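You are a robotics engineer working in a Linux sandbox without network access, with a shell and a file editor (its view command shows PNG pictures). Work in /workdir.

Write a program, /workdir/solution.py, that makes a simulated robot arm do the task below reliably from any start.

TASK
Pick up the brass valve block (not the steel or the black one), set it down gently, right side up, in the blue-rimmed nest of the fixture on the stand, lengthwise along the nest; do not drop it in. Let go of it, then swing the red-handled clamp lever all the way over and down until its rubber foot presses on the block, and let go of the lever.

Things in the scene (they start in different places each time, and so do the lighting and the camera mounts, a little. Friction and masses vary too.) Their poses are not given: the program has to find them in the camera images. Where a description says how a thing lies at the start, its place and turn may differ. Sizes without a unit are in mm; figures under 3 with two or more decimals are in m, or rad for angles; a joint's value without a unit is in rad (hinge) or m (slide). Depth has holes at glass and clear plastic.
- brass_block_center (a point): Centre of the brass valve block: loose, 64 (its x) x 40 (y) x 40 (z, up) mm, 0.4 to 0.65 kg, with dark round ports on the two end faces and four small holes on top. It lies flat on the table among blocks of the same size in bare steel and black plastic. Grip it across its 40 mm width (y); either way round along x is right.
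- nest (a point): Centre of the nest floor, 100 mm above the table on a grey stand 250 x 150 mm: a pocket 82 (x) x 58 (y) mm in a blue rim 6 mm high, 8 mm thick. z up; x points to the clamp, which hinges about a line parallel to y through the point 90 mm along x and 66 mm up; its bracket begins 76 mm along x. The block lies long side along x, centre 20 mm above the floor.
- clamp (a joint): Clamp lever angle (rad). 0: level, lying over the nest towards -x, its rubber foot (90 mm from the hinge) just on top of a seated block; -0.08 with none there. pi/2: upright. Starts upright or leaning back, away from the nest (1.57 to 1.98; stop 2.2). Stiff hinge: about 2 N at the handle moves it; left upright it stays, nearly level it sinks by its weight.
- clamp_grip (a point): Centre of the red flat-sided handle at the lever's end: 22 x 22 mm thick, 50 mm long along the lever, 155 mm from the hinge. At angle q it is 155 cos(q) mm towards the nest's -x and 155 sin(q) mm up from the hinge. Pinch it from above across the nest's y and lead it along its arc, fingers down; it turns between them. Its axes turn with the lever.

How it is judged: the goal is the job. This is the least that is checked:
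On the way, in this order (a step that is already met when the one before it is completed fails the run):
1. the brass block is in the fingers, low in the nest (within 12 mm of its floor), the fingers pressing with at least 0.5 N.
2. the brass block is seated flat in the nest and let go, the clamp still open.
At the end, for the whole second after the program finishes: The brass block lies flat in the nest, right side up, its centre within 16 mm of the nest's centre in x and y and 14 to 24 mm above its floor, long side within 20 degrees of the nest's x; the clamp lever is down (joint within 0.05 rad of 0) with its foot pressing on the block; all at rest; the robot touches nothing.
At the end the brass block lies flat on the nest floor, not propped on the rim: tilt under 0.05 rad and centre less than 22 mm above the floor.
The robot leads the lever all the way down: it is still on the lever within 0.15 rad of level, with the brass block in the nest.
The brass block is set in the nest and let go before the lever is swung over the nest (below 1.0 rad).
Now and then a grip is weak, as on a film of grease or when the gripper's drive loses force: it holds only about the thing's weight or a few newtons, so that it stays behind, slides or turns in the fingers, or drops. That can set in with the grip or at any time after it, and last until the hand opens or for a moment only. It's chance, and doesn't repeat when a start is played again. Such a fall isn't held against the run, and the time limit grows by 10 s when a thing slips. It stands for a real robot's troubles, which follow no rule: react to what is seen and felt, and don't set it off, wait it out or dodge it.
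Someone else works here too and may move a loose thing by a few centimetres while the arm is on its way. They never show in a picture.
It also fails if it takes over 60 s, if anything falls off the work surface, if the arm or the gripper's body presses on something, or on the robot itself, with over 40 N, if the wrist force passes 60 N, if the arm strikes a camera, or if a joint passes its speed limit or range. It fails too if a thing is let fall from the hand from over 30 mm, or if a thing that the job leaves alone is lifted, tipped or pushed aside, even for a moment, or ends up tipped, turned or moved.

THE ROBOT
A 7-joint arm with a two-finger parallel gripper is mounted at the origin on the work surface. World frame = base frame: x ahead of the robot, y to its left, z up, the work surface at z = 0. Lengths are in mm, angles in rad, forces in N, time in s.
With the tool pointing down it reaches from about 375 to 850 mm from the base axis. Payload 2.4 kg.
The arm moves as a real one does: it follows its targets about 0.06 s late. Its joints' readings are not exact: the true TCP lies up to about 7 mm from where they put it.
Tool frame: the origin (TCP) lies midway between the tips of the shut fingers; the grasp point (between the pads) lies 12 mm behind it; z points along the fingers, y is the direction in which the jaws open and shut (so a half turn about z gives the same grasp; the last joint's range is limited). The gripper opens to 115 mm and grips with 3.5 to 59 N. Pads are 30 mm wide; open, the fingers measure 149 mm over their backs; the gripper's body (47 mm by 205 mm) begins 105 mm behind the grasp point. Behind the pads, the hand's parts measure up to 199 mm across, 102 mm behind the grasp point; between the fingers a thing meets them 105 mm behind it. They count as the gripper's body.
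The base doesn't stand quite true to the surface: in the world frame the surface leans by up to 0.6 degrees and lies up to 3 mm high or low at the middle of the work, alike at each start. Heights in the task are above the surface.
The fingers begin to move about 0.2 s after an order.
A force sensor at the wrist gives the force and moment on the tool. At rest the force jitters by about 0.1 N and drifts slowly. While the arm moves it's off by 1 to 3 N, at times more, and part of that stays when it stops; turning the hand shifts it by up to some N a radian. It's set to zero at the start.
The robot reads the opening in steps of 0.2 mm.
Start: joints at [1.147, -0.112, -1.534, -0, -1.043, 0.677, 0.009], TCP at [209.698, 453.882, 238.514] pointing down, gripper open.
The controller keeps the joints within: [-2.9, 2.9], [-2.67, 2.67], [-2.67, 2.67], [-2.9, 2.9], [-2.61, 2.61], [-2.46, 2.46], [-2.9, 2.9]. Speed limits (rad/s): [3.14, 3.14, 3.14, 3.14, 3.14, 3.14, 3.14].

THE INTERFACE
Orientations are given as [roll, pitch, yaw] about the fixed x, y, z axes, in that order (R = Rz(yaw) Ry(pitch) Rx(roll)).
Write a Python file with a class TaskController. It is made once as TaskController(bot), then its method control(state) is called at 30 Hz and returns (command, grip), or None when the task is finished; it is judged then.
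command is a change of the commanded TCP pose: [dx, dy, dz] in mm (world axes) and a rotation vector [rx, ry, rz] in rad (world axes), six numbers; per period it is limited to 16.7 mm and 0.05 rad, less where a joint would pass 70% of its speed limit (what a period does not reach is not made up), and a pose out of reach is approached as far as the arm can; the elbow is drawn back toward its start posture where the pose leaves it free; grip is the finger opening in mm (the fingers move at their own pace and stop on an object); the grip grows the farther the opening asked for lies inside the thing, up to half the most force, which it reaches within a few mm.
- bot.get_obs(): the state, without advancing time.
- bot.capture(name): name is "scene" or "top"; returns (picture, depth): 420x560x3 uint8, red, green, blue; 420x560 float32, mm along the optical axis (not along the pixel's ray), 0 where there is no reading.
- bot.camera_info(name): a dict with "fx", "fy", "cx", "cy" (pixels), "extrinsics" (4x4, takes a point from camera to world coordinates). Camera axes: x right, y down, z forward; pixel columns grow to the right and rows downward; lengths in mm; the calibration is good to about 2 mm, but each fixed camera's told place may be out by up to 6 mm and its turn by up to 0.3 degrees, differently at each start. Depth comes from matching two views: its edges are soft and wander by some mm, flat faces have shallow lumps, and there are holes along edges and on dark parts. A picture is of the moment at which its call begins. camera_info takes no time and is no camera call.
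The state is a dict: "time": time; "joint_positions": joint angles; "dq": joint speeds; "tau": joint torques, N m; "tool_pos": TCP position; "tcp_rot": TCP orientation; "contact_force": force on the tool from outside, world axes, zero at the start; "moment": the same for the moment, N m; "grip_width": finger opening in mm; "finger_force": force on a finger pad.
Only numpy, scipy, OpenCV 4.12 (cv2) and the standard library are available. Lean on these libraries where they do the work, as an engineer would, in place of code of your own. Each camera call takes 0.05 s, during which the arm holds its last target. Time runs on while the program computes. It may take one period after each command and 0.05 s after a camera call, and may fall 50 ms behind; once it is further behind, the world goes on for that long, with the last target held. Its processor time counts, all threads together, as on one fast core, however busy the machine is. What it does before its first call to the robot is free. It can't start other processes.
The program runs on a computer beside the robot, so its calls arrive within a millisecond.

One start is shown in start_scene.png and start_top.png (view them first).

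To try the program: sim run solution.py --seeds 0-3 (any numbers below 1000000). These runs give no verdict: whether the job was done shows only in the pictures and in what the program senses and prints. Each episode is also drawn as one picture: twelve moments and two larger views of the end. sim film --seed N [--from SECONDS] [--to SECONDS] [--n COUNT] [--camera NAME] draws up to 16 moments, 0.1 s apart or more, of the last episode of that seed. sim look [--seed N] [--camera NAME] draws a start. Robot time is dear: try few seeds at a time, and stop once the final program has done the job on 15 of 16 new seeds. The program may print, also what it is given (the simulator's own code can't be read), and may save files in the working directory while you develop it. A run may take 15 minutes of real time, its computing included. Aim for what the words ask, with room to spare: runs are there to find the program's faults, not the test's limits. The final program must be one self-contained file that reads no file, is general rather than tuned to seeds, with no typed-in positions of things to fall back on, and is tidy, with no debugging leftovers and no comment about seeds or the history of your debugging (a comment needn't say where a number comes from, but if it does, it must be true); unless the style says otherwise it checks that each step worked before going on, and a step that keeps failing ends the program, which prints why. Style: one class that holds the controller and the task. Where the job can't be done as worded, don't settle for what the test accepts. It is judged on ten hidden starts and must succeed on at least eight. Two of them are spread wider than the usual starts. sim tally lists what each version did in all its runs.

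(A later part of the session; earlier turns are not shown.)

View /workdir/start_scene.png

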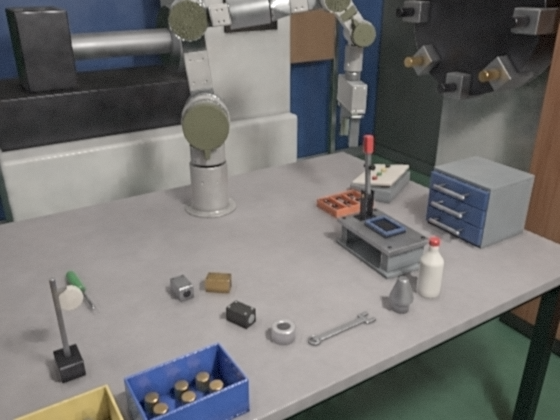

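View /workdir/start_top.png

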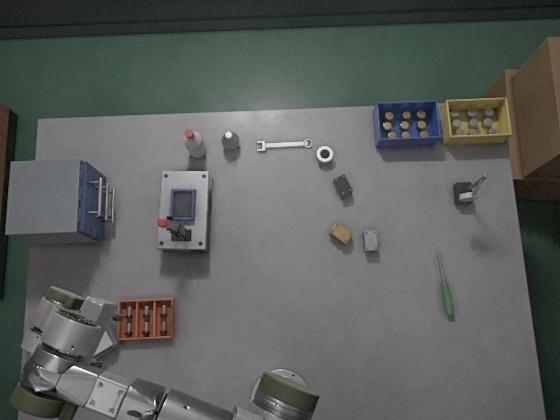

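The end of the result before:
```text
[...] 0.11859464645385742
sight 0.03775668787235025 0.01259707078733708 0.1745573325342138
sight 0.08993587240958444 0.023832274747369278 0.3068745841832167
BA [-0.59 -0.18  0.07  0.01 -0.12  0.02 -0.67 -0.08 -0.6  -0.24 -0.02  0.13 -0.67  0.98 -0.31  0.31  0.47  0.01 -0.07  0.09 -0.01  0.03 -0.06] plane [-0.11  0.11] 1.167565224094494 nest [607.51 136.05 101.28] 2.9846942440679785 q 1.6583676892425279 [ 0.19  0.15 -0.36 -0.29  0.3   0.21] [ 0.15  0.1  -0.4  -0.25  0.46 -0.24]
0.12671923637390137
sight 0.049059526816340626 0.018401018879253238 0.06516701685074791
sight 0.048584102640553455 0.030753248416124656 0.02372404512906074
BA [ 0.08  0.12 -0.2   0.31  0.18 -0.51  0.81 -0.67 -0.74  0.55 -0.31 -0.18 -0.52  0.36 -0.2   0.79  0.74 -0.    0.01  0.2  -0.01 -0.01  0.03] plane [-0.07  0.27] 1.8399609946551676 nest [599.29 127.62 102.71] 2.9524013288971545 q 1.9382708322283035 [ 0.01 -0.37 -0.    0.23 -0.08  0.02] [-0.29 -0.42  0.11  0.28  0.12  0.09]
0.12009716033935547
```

```bash
cd /workdir; cat > part_act.py <<'E'
    def __init__(self, bot):
        self.bot = bot
        self.cams = {name: self._camera(name) for name in ("top", "scene")}
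        self.white = {}
        self.plane = np.zeros(3)
        self.nest = None
        self.task = self._task()

    def control(self, state):
        self.state = state
        try:
            return next(self.task, None)
        except RuntimeError as why:
            print("Stopped:", why)
            return None

    @property
    def tcp(self):
        return np.array(self.state["tool_pos"])

    @property
    def force(self):
        return np.array(self.state["contact_force"])

    def _down(self, yaw):
        return Rotation.from_euler("xyz", [np.pi, 0, yaw])

    def _step(self, pos=None, rot=None, trim=0.0):
        pos = self.pos if pos is None else pos
        rot = self.rot if rot is None else rot
        actual = Rotation.from_euler("xyz", self.state["tcp_rot"])
        move = pos - self.pos + trim * (self.pos - self.tcp)
        turn = (rot * self.rot.inv()).as_rotvec() + trim * (self.rot * actual.inv()).as_rotvec()
        self.pos, self.rot = pos, rot
        yield np.r_[move, turn], self.grip

    def _wait(self, seconds, trim=0.0):
        for _ in range(round(seconds / DT)):
            yield from self._step(trim=trim)

    def _move(self, pos, rot=None, speed=350.0):
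        start, rot0 = self.pos, self.rot
        turn = np.zeros(3) if rot is None else (rot * rot0.inv()).as_rotvec()
        length = np.linalg.norm(pos - start)
        seconds = max(1.57 * length / speed, 1.57 * np.linalg.norm(turn) / 1.3, np.sqrt(5 * length / 1200), 0.1)
        n = int(np.ceil(seconds / DT))
        for s in (1 - np.cos(np.pi * np.arange(1, n + 1) / n)) / 2:
            yield from self._step(start + s * (pos - start), Rotation.from_rotvec(s * turn) * rot0)

    def _settle(self):
        yield from self._wait(0.2)
        self.dbg('settle', self.tcp - self.pos)
        yield from self._wait(0.3, 0.2)

    def _touch(self, depth, speed, limit):
        base = self.force[2]
        z = self.pos[2] - depth
        while self.pos[2] > z:
            if self.force[2] - base > limit:
                self.dbg('touch', self.tcp, self.pos)
                return True
            yield from self._step(self.pos - UP * speed * DT)
        return False

    def _task(self):
        self.pos, self.rot = self.tcp, Rotation.from_euler("xyz", self.state["tcp_rot"])
        self.grip = 80.0
        top, scene = self._survey()
        block, rot = self._find_block(top, scene)
        self.dbg('block', block, self._yaw_of(rot))
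        yaw = self._nearest(self._yaw_of(rot), np.pi + np.arctan2(block[1], block[0]))
        yield from self._move(np.r_[self.pos[:2], 390])
        yield from self._move(np.r_[block[:2], 390], self._down(yaw))
        yield from self._move(block + UP * 90)
        yield from self._settle()
        v = self._look('scene'); self._look('top')
        block, rot, m = self._fit_block([v], block, rot, [20, 20, 0, 0, 0, .3])
        self.dbg('block', block, self._yaw_of(rot), m)
        yield from self._move(block + UP * 35, self._down(self._nearest(self._yaw_of(rot), yaw)))
        yield from self._wait(0.2)
        yield from self._touch(70, 20, 4)
        yield from self._wait(0.4)
        yield from self._move(self.tcp + UP * 13)
        self._look('scene')
        self.grip = 20.0
        yield from self._wait(1.2)
        self._look('scene')
        z = self.tcp[2] - self._table_z(block)
        yield from self._move(self.pos + UP * 140)
        yield from self._wait(0.4)
        yaw = self._nearest(self.nest_yaw, np.pi)
        yield from self._move(self._in_nest([0, np.sign(self._to_nest(block)[1]) * 150, 40 + z]), self._down(yaw), 250)
        yield from self._move(self._in_nest([0, 0, 40 + z]), speed=250)
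        yield from self._move(self._in_nest([0, 0, 16 + z]), speed=250)
        yield from self._settle()
        self._look('scene', 2); self._look('top')
        self.dbg('expect', self._in_nest([0, 0, z]))
        yield from self._touch(30, 12, 6)
        yield from self._wait(0.4)
        self._look('scene', 2)
        self.grip = 70.0
        yield from self._wait(0.8)
        yield from self._move(np.r_[self.pos[:2], 390])
        self._look('scene', 2); self._look('top')
        yield from self._move(self.pos + [0, -150, 0])
        yield from self._wait(0.2)
        v = [self._look('scene', 2), self._look('top', 2)]
        b, r, m = self._fit_block(v, self._in_nest([0, 0, 20]), self._rz(yaw), [10, 10, 10, .2, .2, .2])
        self.dbg('placed', self._to_nest(b), Rotation.from_matrix(self._rz(-yaw) @ r).as_rotvec(), m)
        q, red = self._lever_angle(v)
        h = self._handle_box(q)[0]
        yield from self._move(np.r_[h[:2], 390])
        yield from self._move(h - UP * PAD, speed=100)
        yield from self._settle()
        self._look('scene')
        self.grip = 20.0
        yield from self._wait(1.2)
        while q > 0.1:
            q -= 0.4 * DT
            yield from self._step(self._handle_box(q)[0] - UP * PAD)
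            if np.linalg.norm(self.force) > 25: break
        yield from self._touch(30, 12, 6)
        yield from self._wait(0.4)
        self._look('scene')
        self.grip = 60.0
        yield from self._wait(0.8)
        yield from self._move(self.pos + UP * 100)
        self._look('scene')

E
cat > devtail.py <<'E'

import pickle as _pk, os as _os
np.set_printoptions(precision=2,suppress=True,linewidth=200)
_Base=TaskController
class _Bot:
    def __init__(s,b): s.b=b;s.shots=[]
    def capture(s,n):
        st=s.b.get_obs(); r=s.b.capture(n); s.shots.append((n,st,r)); return r
    def __getattr__(s,k): return getattr(s.b,k)
class TaskController(_Base):
    def __init__(s,bot):
        s.log=[];super().__init__(_Bot(bot))
    def dbg(s,*a): print('%.1f'%s.state['time'],*[round(float(x),3) if isinstance(x,(float,np.floating)) else x for x in a])
    def control(s,st):
        r=super().control(st)
        s.log.append((st,s.pos.copy(),s.rot.as_rotvec(),s.grip))
        if r is None or (st['time']>58 and len(s.log)%30==0):
            k='runs/%d_%d.pkl'%(s.nest[0],s.nest[1]);print(k)
            _pk.dump(dict(log=s.log,shots=s.bot.shots,cams=s.cams,white=s.white,plane=s.plane,nest=s.nest,nest_yaw=s.nest_yaw),open(k,'wb'))
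        return r
E
mkdir -p runs; cat part_head.py part_act.py part_see.py devtail.py > dev.py; sim run dev.py --seeds 0-1; ls pics
```

```text
seed 0: ran (37.58 s, 0.09 s of it while the program computed)
  peaks (forces smoothed over 0.04 s; joint_speed as a share of its limit): {'wrist_N': 21.2, 'joint_speed': 0.32}
  printed:
    0.0 sight 0.038 0.015 0.053
    0.0 sight 0.194 0.031 0.024
    0.0 BA [ 0.19 -0.64  0.75  0.14 -0.07 -0.29 -0.46 -1.37 -0.61 -0.83 -0.15  0.07 -1.05  1.28 -0.55  0.77  0.96  0.02  0.01  0.38  0.01  0.1   0.04] plane [-0.19  0.26] 2.392 nest [618.42 265.51 103.49] 2.802 q 1.974 [ 0.42  0.65 -0.34 -0.71 -0.09  0.04] [ 0.41  0.33 -0.54 -0.78  0.3   0.37]
    0.0 block [ 472.27 -319.62   21.29] 0.267
    6.4 settle [3.96 4.88 9.15]
    6.7 block [ 474.85 -319.37   21.29] 0.284 0.032
    10.6 touch [ 475.52 -320.48   -2.09] [ 474.85 -319.37   -5.71]
    18.1 settle [0.76 0.6  1.15]
    18.4 expect [618.42 265.51 113.76]
    19.4 touch [618.2  263.72 121.63] [618.42 265.51 118.56]
    23.1 placed [-2.65 -2.67 23.17] [-0.01 -0.23 -0.01] 0.208
    26.1 settle [ 0.06 -1.7   1.47]
    34.3 touch [677.63 239.23 148.95] [679.12 244.09 147.42]
    runs/618_265.pkl
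seed 1: ran (33.36 s, 0.11 s of it while the program computed)
  peaks (forces smoothed over 0.04 s; joint_speed as a share of its limit): {'wrist_N': 20.82, 'joint_speed': 0.27}
  printed:
    0.0 sight 0.051 0.017 0.219
    0.0 sight 0.236 0.036 0.069
    0.0 BA [-0.78 -0.41 -0.17  0.3  -0.39  0.03 -0.23 -0.04  0.04 -0.19 -0.31  0.4   0.12  0.18 -0.26  1.05 -0.1   0.06 -0.12  0.3  -0.05  0.07 -0.1 ] plane [-0.09  0.36] -0.262 nest [517.84 208.65 100.35] 3.457 q 1.685 [ 0.48 -0.09 -0.04 -0.18 -0.44  0.22] [ 0.18 -0.42 -0.11 -0.26 -0.02  0.73]
    0.0 block [466.73 -11.5   19.04] 0.307
    5.1 settle [3.81 5.06 9.03]
    5.4 block [464.85 -10.13  19.04] 0.276 0.052
    9.0 touch [463.49 -12.12  -0.66] [464.85 -10.13  -1.29]
    14.4 settle [-1.51 -0.82 -1.8 ]
    14.7 expect [517.84 208.65 112.55]
    16.6 touch [520.01 208.65 111.82] [517.84 208.65 107.35]
    20.4 placed [  5.1  -23.59  23.56] [-0.62 -0.23  0.08] 0.17
    22.9 settle [ 2.08 -0.05  2.8 ]
    30.1 touch [577.06 222.18 153.37] [578.91 228.55 150.23]
    runs/517_208.pkl
seed 0 drawn, picture: /workdir/pics/film_10_0.png
seed 1 drawn, picture: /workdir/pics/film_10_1.png
2 run
all_scene.png
all_top.png
film_10_0.png
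film_10_1.png
m.png
m2.png
z.png
zoom0.png
zoom1.png
```

```bash
cd /workdir; python3 -c "import matplotlib;print(matplotlib.__version__)"; cat > pl.py <<'E'
import pickle,sys,numpy as np,cv2
from scipy.spatial.transform import Rotation as Ro
d=pickle.load(open(sys.argv[1],'rb'));L=d['log']
g=lambda k:np.array([l[0][k] for l in L])
t=g('time');ref=np.array([l[1] for l in L])
t0,t1=(float(sys.argv[2]),float(sys.argv[3])) if len(sys.argv)>2 else (0,t[-1])
m=(t>=t0)&(t<=t1)
rerr=(Ro.from_euler('xyz',g('tcp_rot'))*Ro.from_rotvec([l[2] for l in L]).inv()).as_rotvec()
rows=[('z',g('tool_pos')[:,2:]),('err',np.clip(g('tool_pos')-ref,-12,12)),('rerr',np.clip(rerr,-.03,.03)),('F',g('contact_force')),('M',g('moment')),('grip,ff,cmd',np.c_[g('grip_width'),g('finger_force'),[l[3] for l in L]])]
W,H=1700,210;out=[]
for n,y in rows:
    y=y[m];im=np.full((H,W,3),255,'u1');lo,hi=y.min(),y.max()+1e-6
    X=lambda x:((x-t0)/(t1-t0)*(W-60)+50);Y=lambda v:H-15-(v-lo)/(hi-lo)*(H-30)
    for s in np.arange(np.ceil(t0),t1,1): cv2.line(im,(int(X(s)),0),(int(X(s)),H),(225,)*3);cv2.putText(im,'%d'%s,(int(X(s)),H-3),0,.35,(0,0,0))
    st=10**np.floor(np.log10((hi-lo)/2.5));st*=5 if (hi-lo)/st>14 else 2 if (hi-lo)/st>8 else 1
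    for v in np.arange(np.ceil(lo/st)*st,hi,st): cv2.line(im,(45,int(Y(v))),(W,int(Y(v))),(215,)*3);cv2.putText(im,'%.3g'%round(v,6),(0,int(Y(v))),0,.4,(0,0,0))
    for k in range(y.shape[1]): cv2.polylines(im,[np.c_[X(t[m]),Y(y[:,k])].astype('i4')],False,[(0,0,220),(0,150,0),(220,0,0)][k],1,cv2.LINE_AA)
    cv2.putText(im,n,(60,14),0,.5,(0,0,0));out.append(im)
cv2.imwrite('pics/plot.png',np.vstack(out))
T=[]
for n,st,(im,dep) in d['shots']:
    if T and T[-1][0]==n and st['time']-T[-1][1]<.2: continue
    c=d['cams'][n];p=(np.array(st['tool_pos'])-c['t'])@c['R'];u=p[:2]/p[2]*c['f']+c['c']
    if st['tool_pos'][2]>340: p=(d['nest']-c['t'])@c['R'];u=p[:2]/p[2]*c['f']+c['c']
    x=cv2.resize(cv2.getRectSubPix(im[...,::-1].copy(),(110,110),tuple(u)),(330,330),interpolation=cv2.INTER_CUBIC);cv2.putText(x,'%.1f'%st['time'],(4,16),0,.6,(0,255,255),2);T.append((n,st['time'],x))
T=[x[2] for x in T][2:27];T+=[T[0]*0]*(-len(T)%5)
cv2.imwrite('pics/shots.png',np.vstack([np.hstack(T[i:i+5]) for i in range(0,len(T),5)]))
E
python3 pl.py runs/517_208.pkl; cp pics/plot.png pics/plot1.png; cp pics/shots.png pics/shots1.png;python3 pl.py runs/618_265.pkl
```

View /workdir/pics/film_10_0.png

View /workdir/pics/plot.png

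View /workdir/pics/shots.png

View /workdir/pics/plot1.png

View /workdir/pics/shots1.png

```text
Traceback (most recent call last):
  File "<string>", line 1, in <module>
    import matplotlib;print(matplotlib.__version__)
    ^^^^^^^^^^^^^^^^^
ModuleNotFoundError: No module named 'matplotlib'
```

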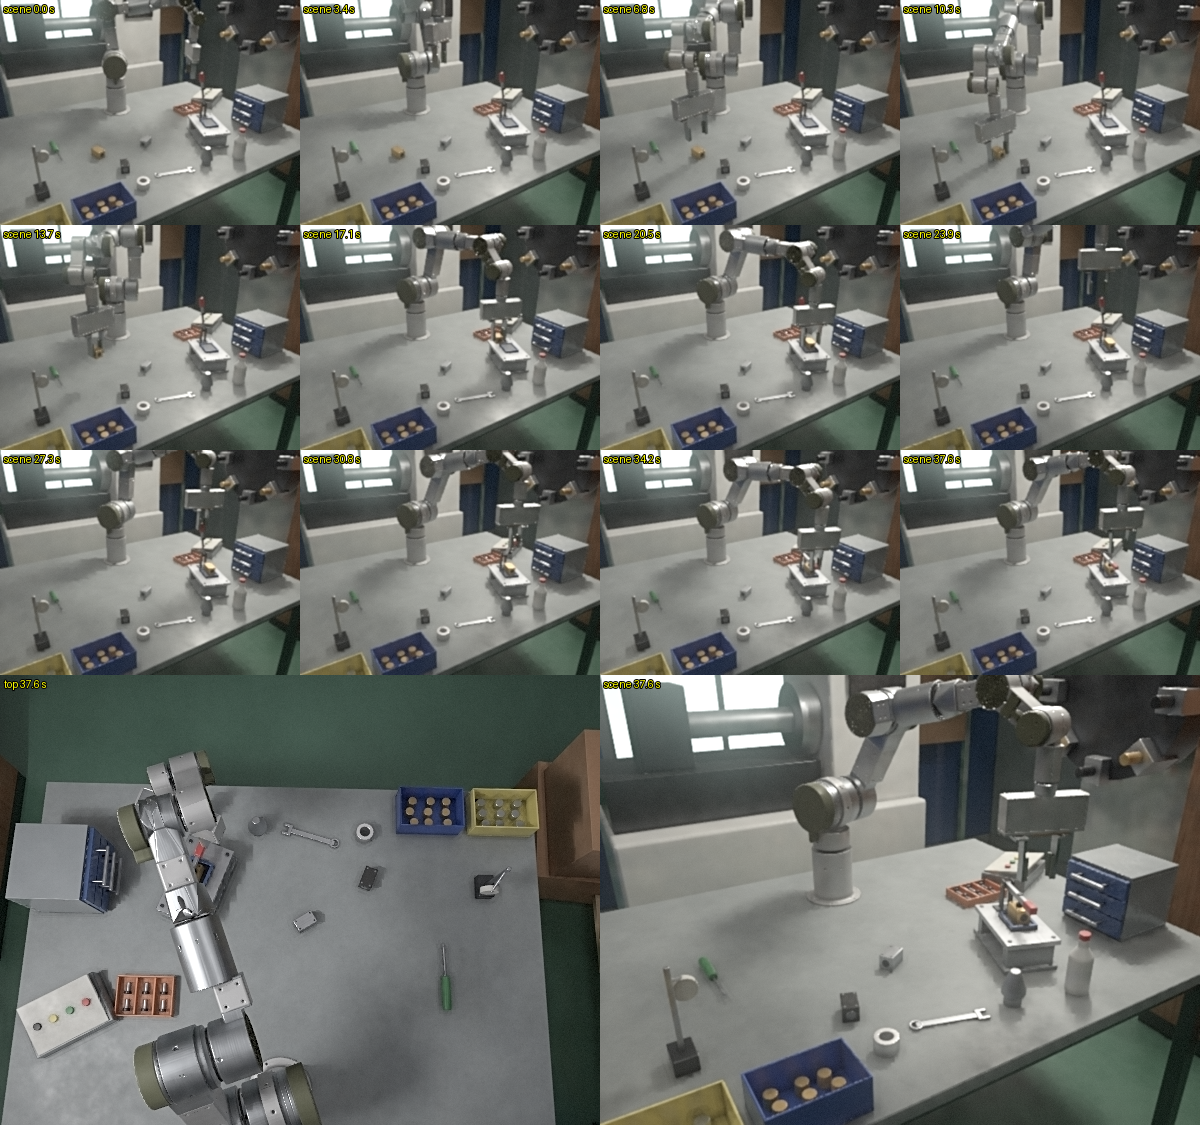

